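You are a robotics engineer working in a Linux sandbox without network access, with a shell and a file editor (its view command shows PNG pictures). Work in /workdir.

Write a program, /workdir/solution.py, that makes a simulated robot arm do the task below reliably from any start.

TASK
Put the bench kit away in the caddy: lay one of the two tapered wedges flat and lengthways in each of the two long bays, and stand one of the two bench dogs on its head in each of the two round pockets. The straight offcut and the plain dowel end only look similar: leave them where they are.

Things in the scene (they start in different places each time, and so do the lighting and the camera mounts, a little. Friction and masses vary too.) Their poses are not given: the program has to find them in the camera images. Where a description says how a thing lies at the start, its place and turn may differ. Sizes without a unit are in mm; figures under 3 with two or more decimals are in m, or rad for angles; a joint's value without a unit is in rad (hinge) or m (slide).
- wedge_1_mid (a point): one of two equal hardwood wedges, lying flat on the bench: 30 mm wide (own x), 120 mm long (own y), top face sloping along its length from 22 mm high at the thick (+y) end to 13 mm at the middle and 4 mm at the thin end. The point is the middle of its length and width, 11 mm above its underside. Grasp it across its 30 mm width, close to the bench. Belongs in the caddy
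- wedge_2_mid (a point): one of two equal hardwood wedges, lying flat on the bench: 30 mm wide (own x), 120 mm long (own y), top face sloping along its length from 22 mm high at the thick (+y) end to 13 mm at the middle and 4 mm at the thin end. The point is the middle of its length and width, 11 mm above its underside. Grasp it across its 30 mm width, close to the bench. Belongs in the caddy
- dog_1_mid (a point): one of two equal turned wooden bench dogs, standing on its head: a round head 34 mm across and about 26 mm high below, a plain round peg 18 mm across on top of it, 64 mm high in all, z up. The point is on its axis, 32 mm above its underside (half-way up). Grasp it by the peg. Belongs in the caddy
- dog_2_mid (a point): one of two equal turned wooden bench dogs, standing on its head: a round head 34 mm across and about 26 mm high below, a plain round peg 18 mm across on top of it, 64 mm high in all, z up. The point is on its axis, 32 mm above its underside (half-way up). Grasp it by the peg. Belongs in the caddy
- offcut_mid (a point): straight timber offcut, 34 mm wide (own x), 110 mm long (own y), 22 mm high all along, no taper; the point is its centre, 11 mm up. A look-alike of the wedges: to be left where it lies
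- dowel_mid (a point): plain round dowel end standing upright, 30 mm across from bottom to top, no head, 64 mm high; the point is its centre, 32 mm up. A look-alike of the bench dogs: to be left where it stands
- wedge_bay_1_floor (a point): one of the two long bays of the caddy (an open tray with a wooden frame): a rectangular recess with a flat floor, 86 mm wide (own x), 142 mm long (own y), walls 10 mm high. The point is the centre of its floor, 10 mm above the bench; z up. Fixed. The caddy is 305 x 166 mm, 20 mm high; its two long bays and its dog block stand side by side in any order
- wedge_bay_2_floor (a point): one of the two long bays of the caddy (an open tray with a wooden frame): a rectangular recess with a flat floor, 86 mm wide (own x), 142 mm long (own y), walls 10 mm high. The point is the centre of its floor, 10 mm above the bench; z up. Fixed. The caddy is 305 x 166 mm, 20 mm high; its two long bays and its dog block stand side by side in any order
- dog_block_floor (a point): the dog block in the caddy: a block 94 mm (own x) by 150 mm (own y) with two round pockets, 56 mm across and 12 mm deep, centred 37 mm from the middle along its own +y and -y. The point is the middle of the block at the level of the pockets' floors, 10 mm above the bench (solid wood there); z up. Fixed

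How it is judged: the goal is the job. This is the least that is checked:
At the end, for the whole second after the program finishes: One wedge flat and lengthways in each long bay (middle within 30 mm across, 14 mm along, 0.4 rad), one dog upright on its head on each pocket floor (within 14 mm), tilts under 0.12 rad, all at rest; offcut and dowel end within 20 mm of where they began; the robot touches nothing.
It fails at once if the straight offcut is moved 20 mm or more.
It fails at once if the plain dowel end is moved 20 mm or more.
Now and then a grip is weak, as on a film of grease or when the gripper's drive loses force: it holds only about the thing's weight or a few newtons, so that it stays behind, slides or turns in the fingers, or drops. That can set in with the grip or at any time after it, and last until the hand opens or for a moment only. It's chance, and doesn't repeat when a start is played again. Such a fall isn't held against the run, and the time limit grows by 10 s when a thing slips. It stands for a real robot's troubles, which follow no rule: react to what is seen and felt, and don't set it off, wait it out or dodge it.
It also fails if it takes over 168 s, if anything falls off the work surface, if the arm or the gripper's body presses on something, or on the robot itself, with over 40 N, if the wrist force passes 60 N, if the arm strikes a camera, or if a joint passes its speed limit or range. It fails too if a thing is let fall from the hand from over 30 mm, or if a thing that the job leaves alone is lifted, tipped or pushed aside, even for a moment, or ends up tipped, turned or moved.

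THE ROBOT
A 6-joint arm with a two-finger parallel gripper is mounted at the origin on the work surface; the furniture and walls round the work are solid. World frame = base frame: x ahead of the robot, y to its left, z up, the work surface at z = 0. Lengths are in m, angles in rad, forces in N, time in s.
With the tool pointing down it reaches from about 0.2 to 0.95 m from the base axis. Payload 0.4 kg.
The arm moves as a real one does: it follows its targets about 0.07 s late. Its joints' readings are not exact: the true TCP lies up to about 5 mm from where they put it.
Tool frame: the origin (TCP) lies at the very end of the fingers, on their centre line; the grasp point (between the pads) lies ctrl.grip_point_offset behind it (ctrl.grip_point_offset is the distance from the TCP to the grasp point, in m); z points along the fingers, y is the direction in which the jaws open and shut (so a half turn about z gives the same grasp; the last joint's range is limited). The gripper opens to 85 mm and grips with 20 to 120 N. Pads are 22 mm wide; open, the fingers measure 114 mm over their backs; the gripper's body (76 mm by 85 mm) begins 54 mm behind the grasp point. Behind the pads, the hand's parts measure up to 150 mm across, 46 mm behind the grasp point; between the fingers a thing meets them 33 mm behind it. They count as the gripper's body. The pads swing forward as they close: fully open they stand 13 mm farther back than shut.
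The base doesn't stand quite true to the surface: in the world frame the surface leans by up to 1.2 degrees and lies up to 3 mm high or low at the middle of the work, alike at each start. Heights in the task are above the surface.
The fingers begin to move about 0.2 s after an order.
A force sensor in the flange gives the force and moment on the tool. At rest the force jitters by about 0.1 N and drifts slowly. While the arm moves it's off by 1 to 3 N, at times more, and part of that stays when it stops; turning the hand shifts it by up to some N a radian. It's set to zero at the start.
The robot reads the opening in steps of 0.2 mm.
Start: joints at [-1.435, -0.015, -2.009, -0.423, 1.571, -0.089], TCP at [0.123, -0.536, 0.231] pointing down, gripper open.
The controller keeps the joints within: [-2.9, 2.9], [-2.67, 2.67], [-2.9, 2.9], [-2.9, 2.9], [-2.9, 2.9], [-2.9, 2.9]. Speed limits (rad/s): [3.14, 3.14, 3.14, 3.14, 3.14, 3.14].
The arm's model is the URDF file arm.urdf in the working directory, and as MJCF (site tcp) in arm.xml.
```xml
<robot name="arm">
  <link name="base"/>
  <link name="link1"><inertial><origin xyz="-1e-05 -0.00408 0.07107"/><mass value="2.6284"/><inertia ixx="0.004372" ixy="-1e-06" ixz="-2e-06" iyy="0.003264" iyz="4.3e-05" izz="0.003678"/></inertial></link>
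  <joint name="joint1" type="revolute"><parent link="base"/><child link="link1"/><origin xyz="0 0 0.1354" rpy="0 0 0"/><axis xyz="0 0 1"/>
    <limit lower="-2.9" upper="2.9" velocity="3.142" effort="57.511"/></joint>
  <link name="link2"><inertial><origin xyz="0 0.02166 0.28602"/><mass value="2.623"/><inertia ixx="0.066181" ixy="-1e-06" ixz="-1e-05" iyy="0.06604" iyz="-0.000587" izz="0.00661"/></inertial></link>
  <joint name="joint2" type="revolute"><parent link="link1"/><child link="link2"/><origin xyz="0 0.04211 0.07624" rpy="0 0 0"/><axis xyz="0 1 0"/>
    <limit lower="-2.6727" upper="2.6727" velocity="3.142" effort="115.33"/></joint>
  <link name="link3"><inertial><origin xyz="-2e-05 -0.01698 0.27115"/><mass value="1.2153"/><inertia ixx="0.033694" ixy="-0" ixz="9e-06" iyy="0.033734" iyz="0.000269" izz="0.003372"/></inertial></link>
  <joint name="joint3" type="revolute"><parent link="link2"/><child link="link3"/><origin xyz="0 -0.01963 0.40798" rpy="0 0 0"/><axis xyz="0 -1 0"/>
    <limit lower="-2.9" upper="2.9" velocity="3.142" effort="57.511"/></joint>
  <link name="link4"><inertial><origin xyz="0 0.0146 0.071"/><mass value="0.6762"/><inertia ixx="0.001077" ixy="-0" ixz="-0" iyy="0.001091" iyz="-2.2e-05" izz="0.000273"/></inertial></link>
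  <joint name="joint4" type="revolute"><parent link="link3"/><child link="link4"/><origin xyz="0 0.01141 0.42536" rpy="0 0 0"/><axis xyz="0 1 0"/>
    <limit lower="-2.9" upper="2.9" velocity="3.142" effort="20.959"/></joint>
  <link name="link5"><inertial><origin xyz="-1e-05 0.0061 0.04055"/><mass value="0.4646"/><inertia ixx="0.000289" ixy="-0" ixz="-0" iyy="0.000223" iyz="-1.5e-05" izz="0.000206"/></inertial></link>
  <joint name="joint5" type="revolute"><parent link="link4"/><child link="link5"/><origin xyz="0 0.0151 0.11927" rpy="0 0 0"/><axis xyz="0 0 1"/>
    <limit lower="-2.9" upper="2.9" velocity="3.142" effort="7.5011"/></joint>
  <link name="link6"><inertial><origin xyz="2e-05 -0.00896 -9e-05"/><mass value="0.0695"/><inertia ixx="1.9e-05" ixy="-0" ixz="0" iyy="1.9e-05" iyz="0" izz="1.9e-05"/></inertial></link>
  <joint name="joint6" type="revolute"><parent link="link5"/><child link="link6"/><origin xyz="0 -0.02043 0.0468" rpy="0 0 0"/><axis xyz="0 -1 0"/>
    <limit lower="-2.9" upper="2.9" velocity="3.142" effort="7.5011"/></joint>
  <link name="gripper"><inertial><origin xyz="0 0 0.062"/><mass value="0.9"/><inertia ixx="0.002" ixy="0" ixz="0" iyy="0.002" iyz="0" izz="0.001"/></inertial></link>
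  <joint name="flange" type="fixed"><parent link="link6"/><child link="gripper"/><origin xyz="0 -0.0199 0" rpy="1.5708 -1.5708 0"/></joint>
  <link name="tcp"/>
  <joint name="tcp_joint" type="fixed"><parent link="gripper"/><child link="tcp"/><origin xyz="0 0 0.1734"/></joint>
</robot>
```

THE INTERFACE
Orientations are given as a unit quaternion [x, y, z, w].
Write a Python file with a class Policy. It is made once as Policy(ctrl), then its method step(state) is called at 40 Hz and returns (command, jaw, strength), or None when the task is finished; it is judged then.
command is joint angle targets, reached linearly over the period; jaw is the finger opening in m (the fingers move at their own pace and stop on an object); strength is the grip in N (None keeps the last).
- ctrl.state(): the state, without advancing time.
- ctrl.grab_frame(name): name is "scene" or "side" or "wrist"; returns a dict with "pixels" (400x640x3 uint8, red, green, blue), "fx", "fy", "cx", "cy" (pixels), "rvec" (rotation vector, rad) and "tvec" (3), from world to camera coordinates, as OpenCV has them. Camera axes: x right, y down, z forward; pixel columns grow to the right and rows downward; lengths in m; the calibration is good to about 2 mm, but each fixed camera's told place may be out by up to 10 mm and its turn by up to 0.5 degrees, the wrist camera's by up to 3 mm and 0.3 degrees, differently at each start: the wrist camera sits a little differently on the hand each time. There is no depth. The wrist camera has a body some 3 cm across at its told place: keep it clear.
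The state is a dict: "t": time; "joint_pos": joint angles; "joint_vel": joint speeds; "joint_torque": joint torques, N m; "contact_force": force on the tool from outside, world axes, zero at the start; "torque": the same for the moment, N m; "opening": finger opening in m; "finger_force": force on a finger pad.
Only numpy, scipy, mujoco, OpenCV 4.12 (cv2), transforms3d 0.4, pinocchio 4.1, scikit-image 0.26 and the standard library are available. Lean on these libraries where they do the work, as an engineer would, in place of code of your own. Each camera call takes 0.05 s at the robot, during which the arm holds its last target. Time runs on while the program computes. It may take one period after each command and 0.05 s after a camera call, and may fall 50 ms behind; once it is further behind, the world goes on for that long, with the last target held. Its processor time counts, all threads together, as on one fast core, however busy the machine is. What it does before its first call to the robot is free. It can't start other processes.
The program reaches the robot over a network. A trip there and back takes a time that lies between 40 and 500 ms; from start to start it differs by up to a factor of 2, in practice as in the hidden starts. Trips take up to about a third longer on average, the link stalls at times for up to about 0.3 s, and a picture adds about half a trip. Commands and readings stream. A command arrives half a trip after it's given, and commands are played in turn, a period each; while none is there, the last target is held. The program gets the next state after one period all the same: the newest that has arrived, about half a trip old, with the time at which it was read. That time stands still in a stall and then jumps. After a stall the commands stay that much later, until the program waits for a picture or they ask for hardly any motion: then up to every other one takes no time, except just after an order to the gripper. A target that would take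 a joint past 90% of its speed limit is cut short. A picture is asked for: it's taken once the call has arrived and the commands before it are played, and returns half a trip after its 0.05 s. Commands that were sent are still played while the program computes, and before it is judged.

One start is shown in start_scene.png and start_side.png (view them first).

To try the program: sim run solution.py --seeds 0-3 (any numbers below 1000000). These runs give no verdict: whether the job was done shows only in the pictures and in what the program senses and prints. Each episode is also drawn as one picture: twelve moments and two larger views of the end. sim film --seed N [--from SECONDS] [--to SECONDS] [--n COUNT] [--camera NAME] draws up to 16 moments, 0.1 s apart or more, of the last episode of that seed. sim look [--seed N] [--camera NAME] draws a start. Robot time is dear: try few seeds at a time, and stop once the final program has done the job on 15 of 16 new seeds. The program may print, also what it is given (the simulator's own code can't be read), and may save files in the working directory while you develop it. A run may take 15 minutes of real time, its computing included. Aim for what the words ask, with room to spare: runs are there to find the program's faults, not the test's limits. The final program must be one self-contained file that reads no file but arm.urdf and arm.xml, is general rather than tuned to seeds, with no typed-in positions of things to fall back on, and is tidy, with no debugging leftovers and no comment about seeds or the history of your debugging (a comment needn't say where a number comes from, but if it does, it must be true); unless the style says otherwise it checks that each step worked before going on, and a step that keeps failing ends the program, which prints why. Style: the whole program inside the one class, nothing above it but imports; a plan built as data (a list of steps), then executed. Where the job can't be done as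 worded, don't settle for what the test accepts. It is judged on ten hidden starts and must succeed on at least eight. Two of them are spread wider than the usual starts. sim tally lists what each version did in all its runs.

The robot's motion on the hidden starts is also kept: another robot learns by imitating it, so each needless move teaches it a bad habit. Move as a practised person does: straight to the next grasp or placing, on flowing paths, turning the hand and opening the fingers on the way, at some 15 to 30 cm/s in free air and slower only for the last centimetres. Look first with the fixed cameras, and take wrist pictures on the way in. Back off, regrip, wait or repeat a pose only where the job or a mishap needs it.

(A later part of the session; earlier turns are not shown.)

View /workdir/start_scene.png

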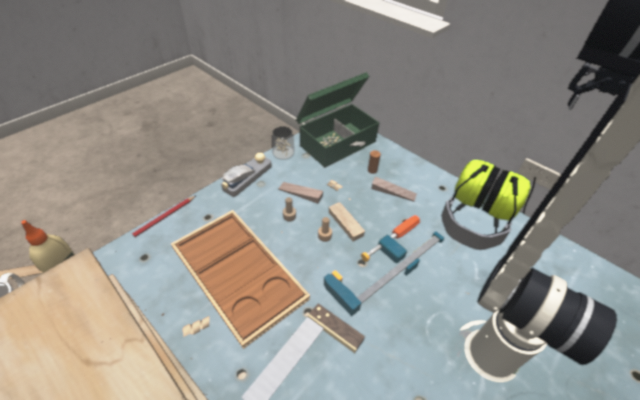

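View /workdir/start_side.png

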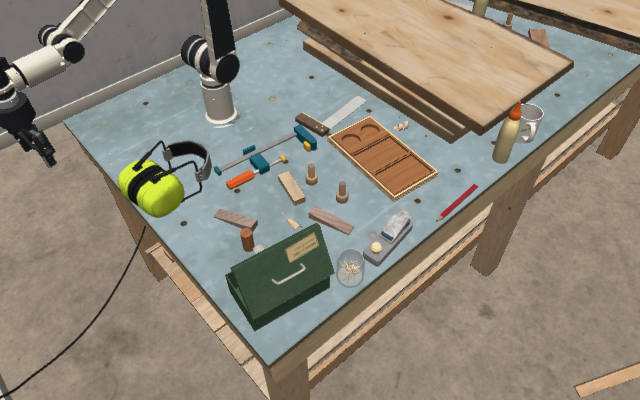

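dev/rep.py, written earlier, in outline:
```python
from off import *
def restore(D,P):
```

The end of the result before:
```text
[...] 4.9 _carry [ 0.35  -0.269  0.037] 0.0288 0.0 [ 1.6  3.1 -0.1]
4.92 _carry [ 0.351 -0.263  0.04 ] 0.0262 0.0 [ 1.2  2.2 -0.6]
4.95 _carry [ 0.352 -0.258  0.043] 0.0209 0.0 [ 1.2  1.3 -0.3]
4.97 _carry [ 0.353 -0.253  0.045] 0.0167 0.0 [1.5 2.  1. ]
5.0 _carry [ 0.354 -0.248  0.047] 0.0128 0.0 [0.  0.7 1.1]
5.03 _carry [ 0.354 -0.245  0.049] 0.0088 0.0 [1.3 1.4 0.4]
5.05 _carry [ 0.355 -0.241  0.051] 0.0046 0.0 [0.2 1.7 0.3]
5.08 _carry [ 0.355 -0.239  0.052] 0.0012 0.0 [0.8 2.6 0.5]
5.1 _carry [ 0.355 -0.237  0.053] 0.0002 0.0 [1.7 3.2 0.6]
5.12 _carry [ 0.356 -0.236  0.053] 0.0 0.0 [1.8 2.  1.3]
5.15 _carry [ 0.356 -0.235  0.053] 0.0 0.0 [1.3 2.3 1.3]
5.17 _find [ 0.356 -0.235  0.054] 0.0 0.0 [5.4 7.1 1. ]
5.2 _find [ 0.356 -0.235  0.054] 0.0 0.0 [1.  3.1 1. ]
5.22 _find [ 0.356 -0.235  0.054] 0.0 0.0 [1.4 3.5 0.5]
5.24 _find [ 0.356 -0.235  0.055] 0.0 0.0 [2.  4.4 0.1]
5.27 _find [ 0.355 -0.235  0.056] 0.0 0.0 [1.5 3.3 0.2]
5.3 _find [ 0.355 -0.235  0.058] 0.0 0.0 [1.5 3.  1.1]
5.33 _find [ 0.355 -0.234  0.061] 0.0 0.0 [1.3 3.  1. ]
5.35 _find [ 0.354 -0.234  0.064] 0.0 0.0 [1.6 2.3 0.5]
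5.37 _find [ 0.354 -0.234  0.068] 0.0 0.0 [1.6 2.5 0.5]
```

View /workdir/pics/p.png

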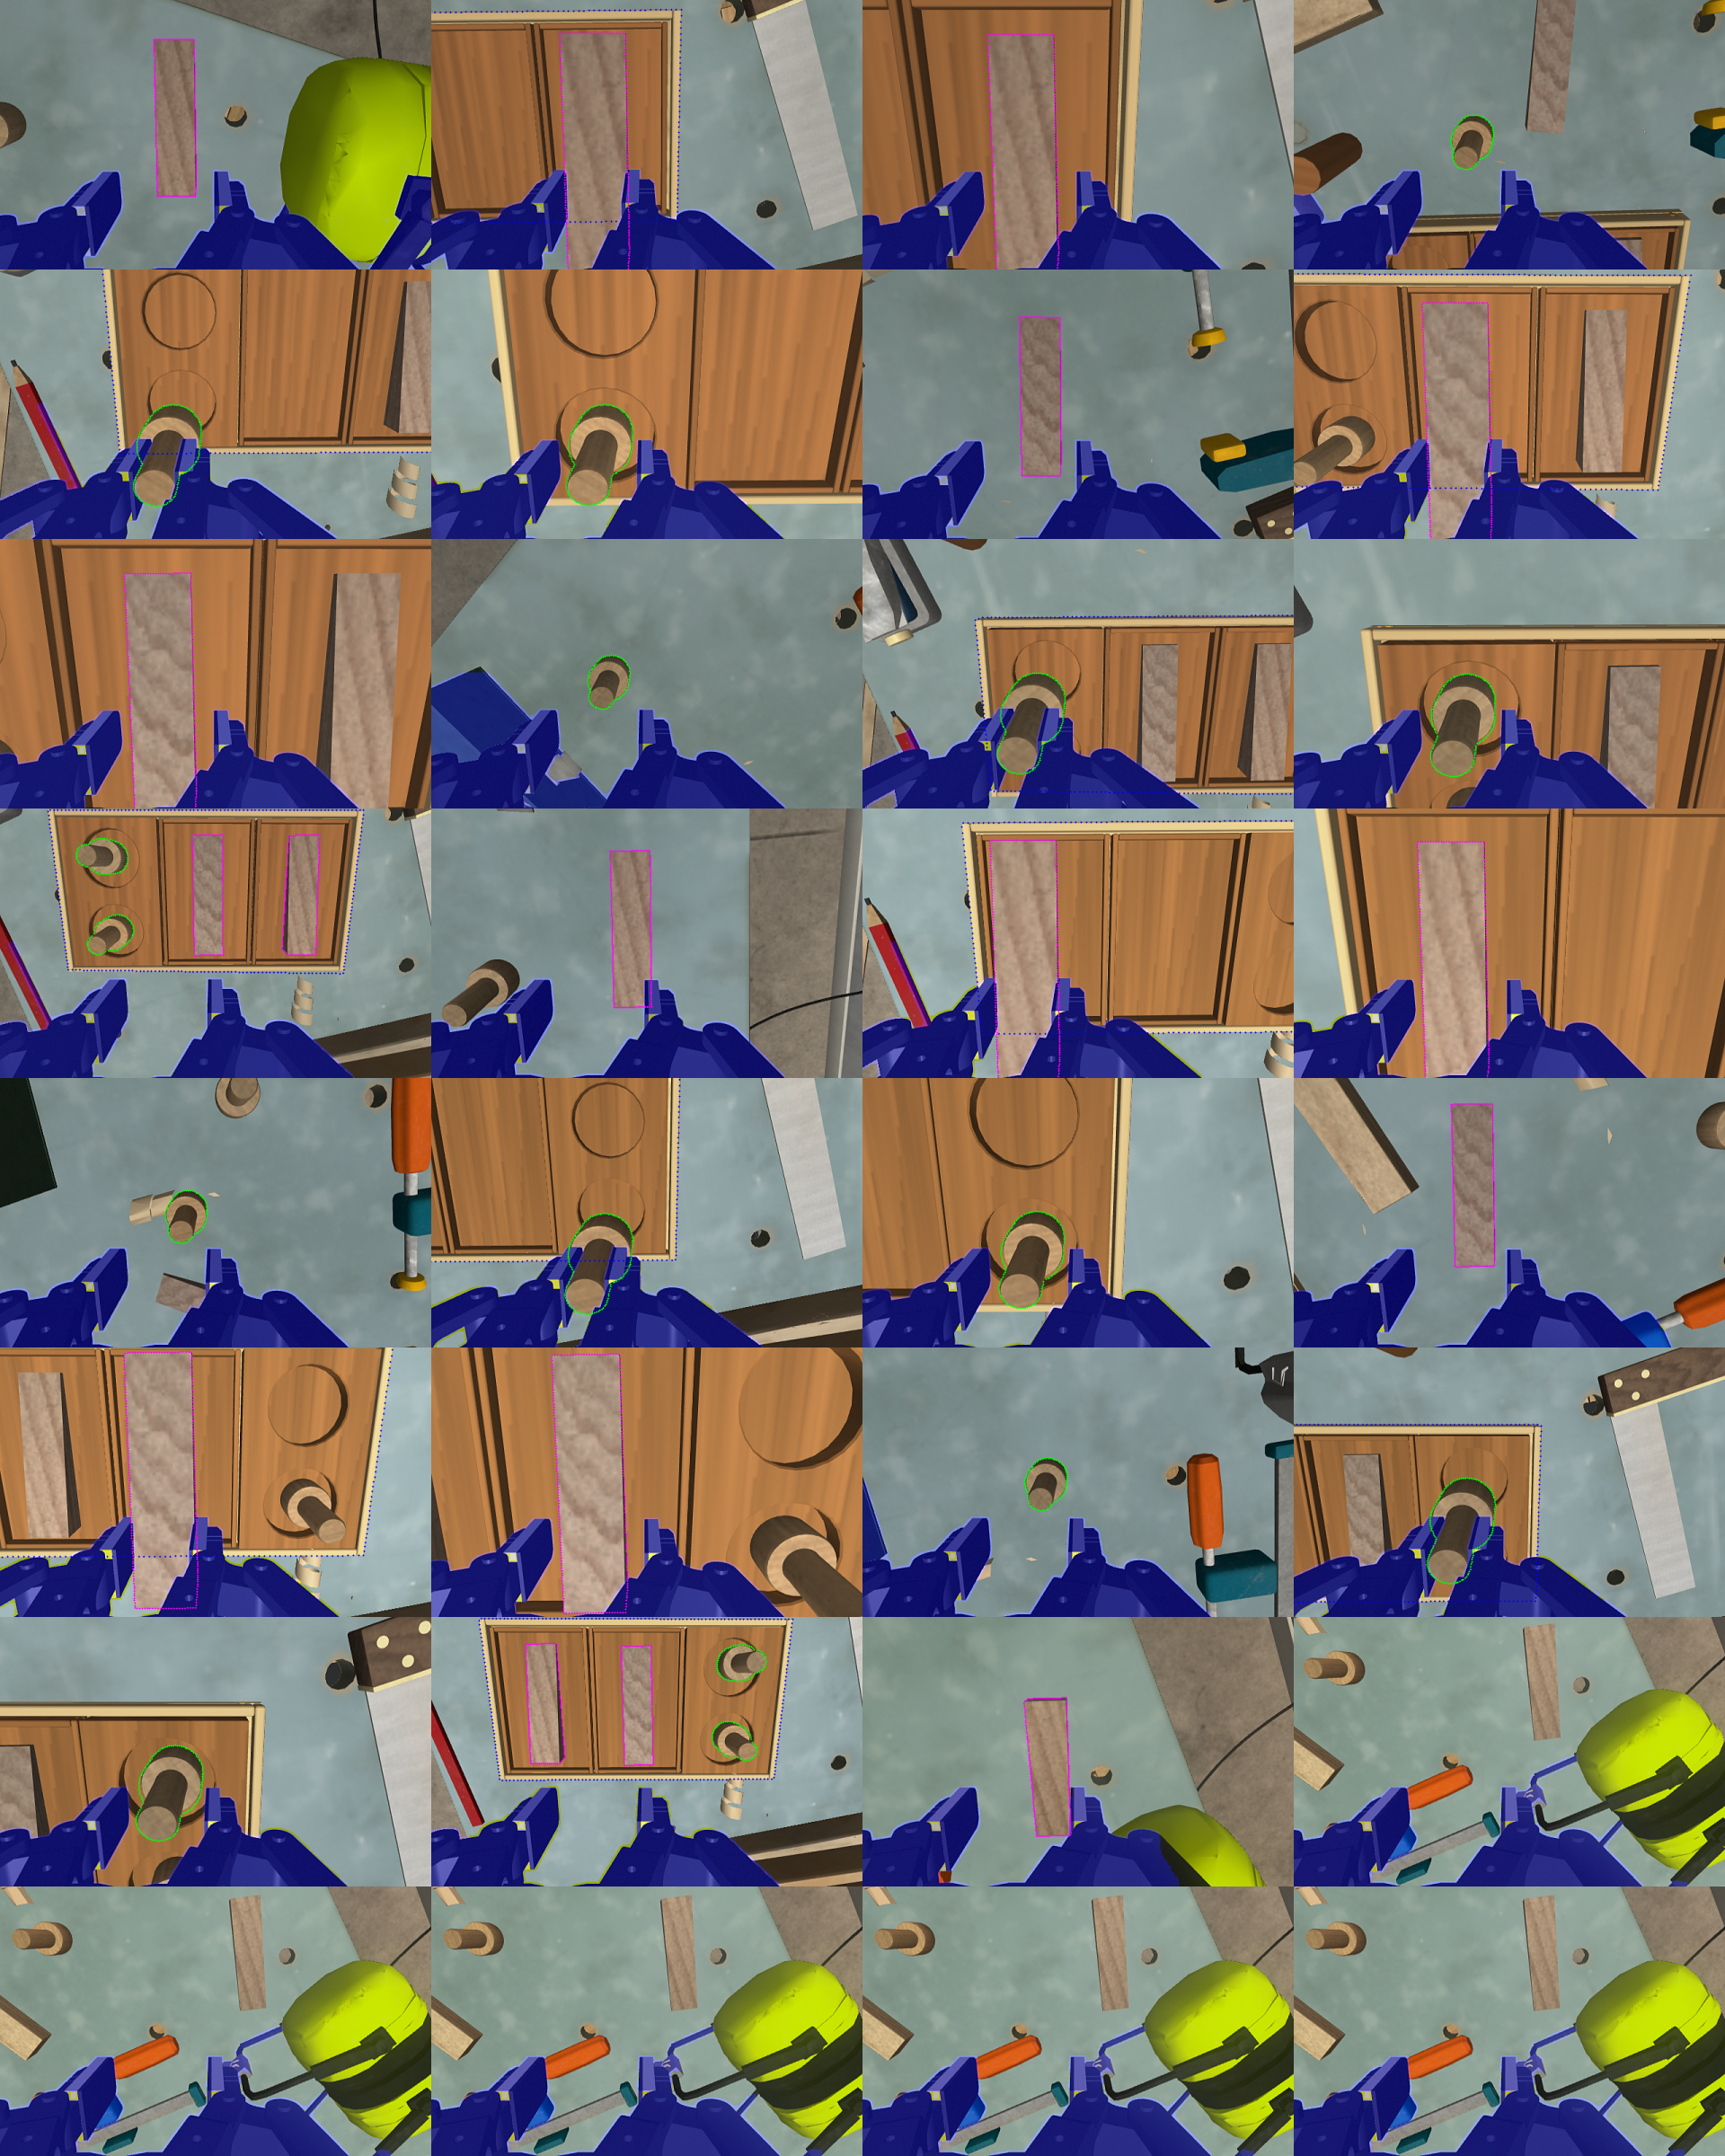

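```bash
cd /workdir; cat > dev/cal.py <<'E'
from rep import *
from scipy.optimize import minimize
items=[]
for fn in sorted(glob.glob('data/run_*')):
    D=pickle.load(open(fn,'rb'))
    for P in D['P']:
        if P['name']=='wrist' and P['act'][0] in('_approach','_set_down','_inspect'):
            p,v,t=restore(D,P)
            for x in ([t] if t else p.things):
                if x.kind!='dog': continue
                f=p._sight(v,x) if P['act'][0]=='_approach' else x.frame
                items.append((p,v,p._fit(v,'dog',f,(.01,.01,.01,.01,.01,.01),(8,4,2))[0],P['act'][0]))
    L=D['L']
    for i in range(1,len(L)):
        if L[i][2]>0 and L[i-1][2]==0 or L[i][2]==0 and L[i-1][2]>0: print(L[i][3],L[i][1][2].round(4),[round(float(l[0]['contact_force'][2]),1) for l in L[i-12:i+18:3]])
def shape(a):
    c=Policy._cylinder;a=a/1000
    return [np.vstack([c(a[0],0,0),c(.017,a[1],a[2]),c(a[3],a[4],a[4])]),c(.009,.02,.064)]
def cost(a,pr=False):
    s=0
    for p,v,f,n in items:
        p.shapes['dog']=shape(a);g,u=p._fit(v,'dog',f,(.01,.01,.01,.003,.003,.01),(4,3,2));s+=u
        if pr: print(n,g[:3,3],round(u,2))
    return -s/len(items)
best=min((minimize(cost,a,method='Nelder-Mead',options=dict(maxfev=250,initial_simplex=np.vstack([a,a+np.diag([1.5,3,-3,-1,-2])]))) for a in (np.array([15,3,22,16,26.]),np.array([13,8,20,16.5,24.]))),key=lambda r:r.fun)
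print(best.x,best.fun);cost(best.x,True)
ims=[]
for p,v,f,n in items[:8]:
    g=p._fit(v,'dog',f,(.01,.01,.01,.003,.003,.01),(4,3,2))[0];u=(p._project(v,g[:3,3]+(0,0,.035))*3).astype(int)
    ims.append(cv2.getRectSubPix(draw(p,v,[('dog',g)],3),(400,500),tuple(map(float,u))))
cv2.imwrite('pics/p.png',np.vstack([np.hstack(ims[:4]),np.hstack(ims[4:])])[...,::-1])
E
python3 dev/cal.py
```

View /workdir/pics/p.png

```text
('_grip', 'wedge 1') 0.0001 [0.1, 0.3, 0.4, 0.6, 0.8, 0.5, 0.7, 0.7, 0.8, 0.7]
('_find', 'wedge 1') 0.0535 [0.0, -0.3, 0.4, 0.6, 1.0, 0.1, 1.0, 0.0, -0.9, -0.3]
('_grip', 'wedge 2') 0.0003 [0.2, -0.1, 0.8, 1.1, 0.9, 0.7, 1.2, 1.1, 1.4, 1.1]
('_set_down', 'wedge 2') 0.0164 [-0.3, -1.0, 0.1, -0.5, 2.8, 3.5, 4.2, 4.9, 5.7, 0.3]
('_grip', 'dog 2') 0.027 [0.9, 0.8, 0.5, 1.3, 0.8, 0.6, 0.8, 0.7, 0.7, 0.8]
('_set_down', 'dog 2') 0.0442 [0.1, -0.4, 0.0, 0.1, 0.1, 0.7, 0.4, 0.4, 0.3, 0.1]
('_grip', 'wedge 1') 0.0033 [0.1, -0.4, 0.6, 0.5, 0.5, 0.6, 0.7, 0.8, 0.6, 0.8]
('_set_down', 'wedge 1') 0.0153 [-0.8, 0.0, -0.1, 0.8, 4.0, 7.0, 6.5, 6.5, 6.3, -0.1]
('_grip', 'dog 1') 0.0254 [1.2, 0.1, 0.4, 0.7, 0.7, 0.6, 1.2, 1.2, 1.2, 0.9]
('_set_down', 'dog 1') 0.0431 [-0.3, 0.5, 0.6, -0.3, -0.0, 0.2, 0.6, 0.8, 0.7, 1.1]
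('_grip', 'wedge 2') 0.0008 [-0.4, -0.1, 0.2, 0.6, 0.6, 0.4, 0.6, 0.3, 0.5, 0.4]
('_set_down', 'wedge 2') 0.0177 [-0.3, 0.2, 0.3, 8.4, 11.3, 10.7, 1.5, 2.0, 2.7, 0.6]
('_grip', 'dog 1') 0.0283 [0.2, -0.0, 0.1, 0.1, 0.4, 0.4, 0.5, 0.8, 0.5, 0.7]
('_set_down', 'dog 1') 0.0419 [0.2, -0.1, 0.2, 0.1, -0.2, -0.1, -0.0, -0.0, -0.3, 0.6]
('_grip', 'wedge 1') 0.0046 [0.4, 0.1, 0.4, 0.5, 0.3, 0.3, 0.4, 0.7, 0.6, 0.5]
('_set_down', 'wedge 1') 0.0184 [0.2, 0.8, 0.3, 5.8, 10.5, 10.4, 3.1, 3.7, 4.0, 0.3]
('_grip', 'dog 2') 0.0236 [-0.4, -0.1, 0.3, 0.3, 0.5, 0.3, 0.3, 0.3, 0.3, 0.3]
('_set_down', 'dog 2') 0.039 [0.8, -0.0, 0.8, -0.3, 0.1, 0.2, 0.9, 1.1, 1.2, 1.2]
[12.9588  2.8439 10.3521 16.6251 23.1486] -0.9035055901782013
_approach [ 0.4856 -0.1011 -0.0048] 0.85
_set_down [0.4337 0.3061 0.0106] 0.91
_approach [ 0.4211 -0.182  -0.0058] 0.96
_set_down [0.4179 0.2306 0.0095] 0.91
_inspect [0.4173 0.2306 0.007 ] 0.95
_inspect [0.4333 0.3062 0.009 ] 0.94
_approach [ 0.5174  0.0627 -0.0022] 0.97
_set_down [0.6198 0.2437 0.0127] 0.9
_approach [ 0.4897 -0.2634 -0.0073] 0.93
_set_down [0.6027 0.1694 0.0114] 0.69
_inspect [0.6221 0.244  0.0082] 0.94
_inspect [0.6066 0.168  0.001 ] 0.88
```

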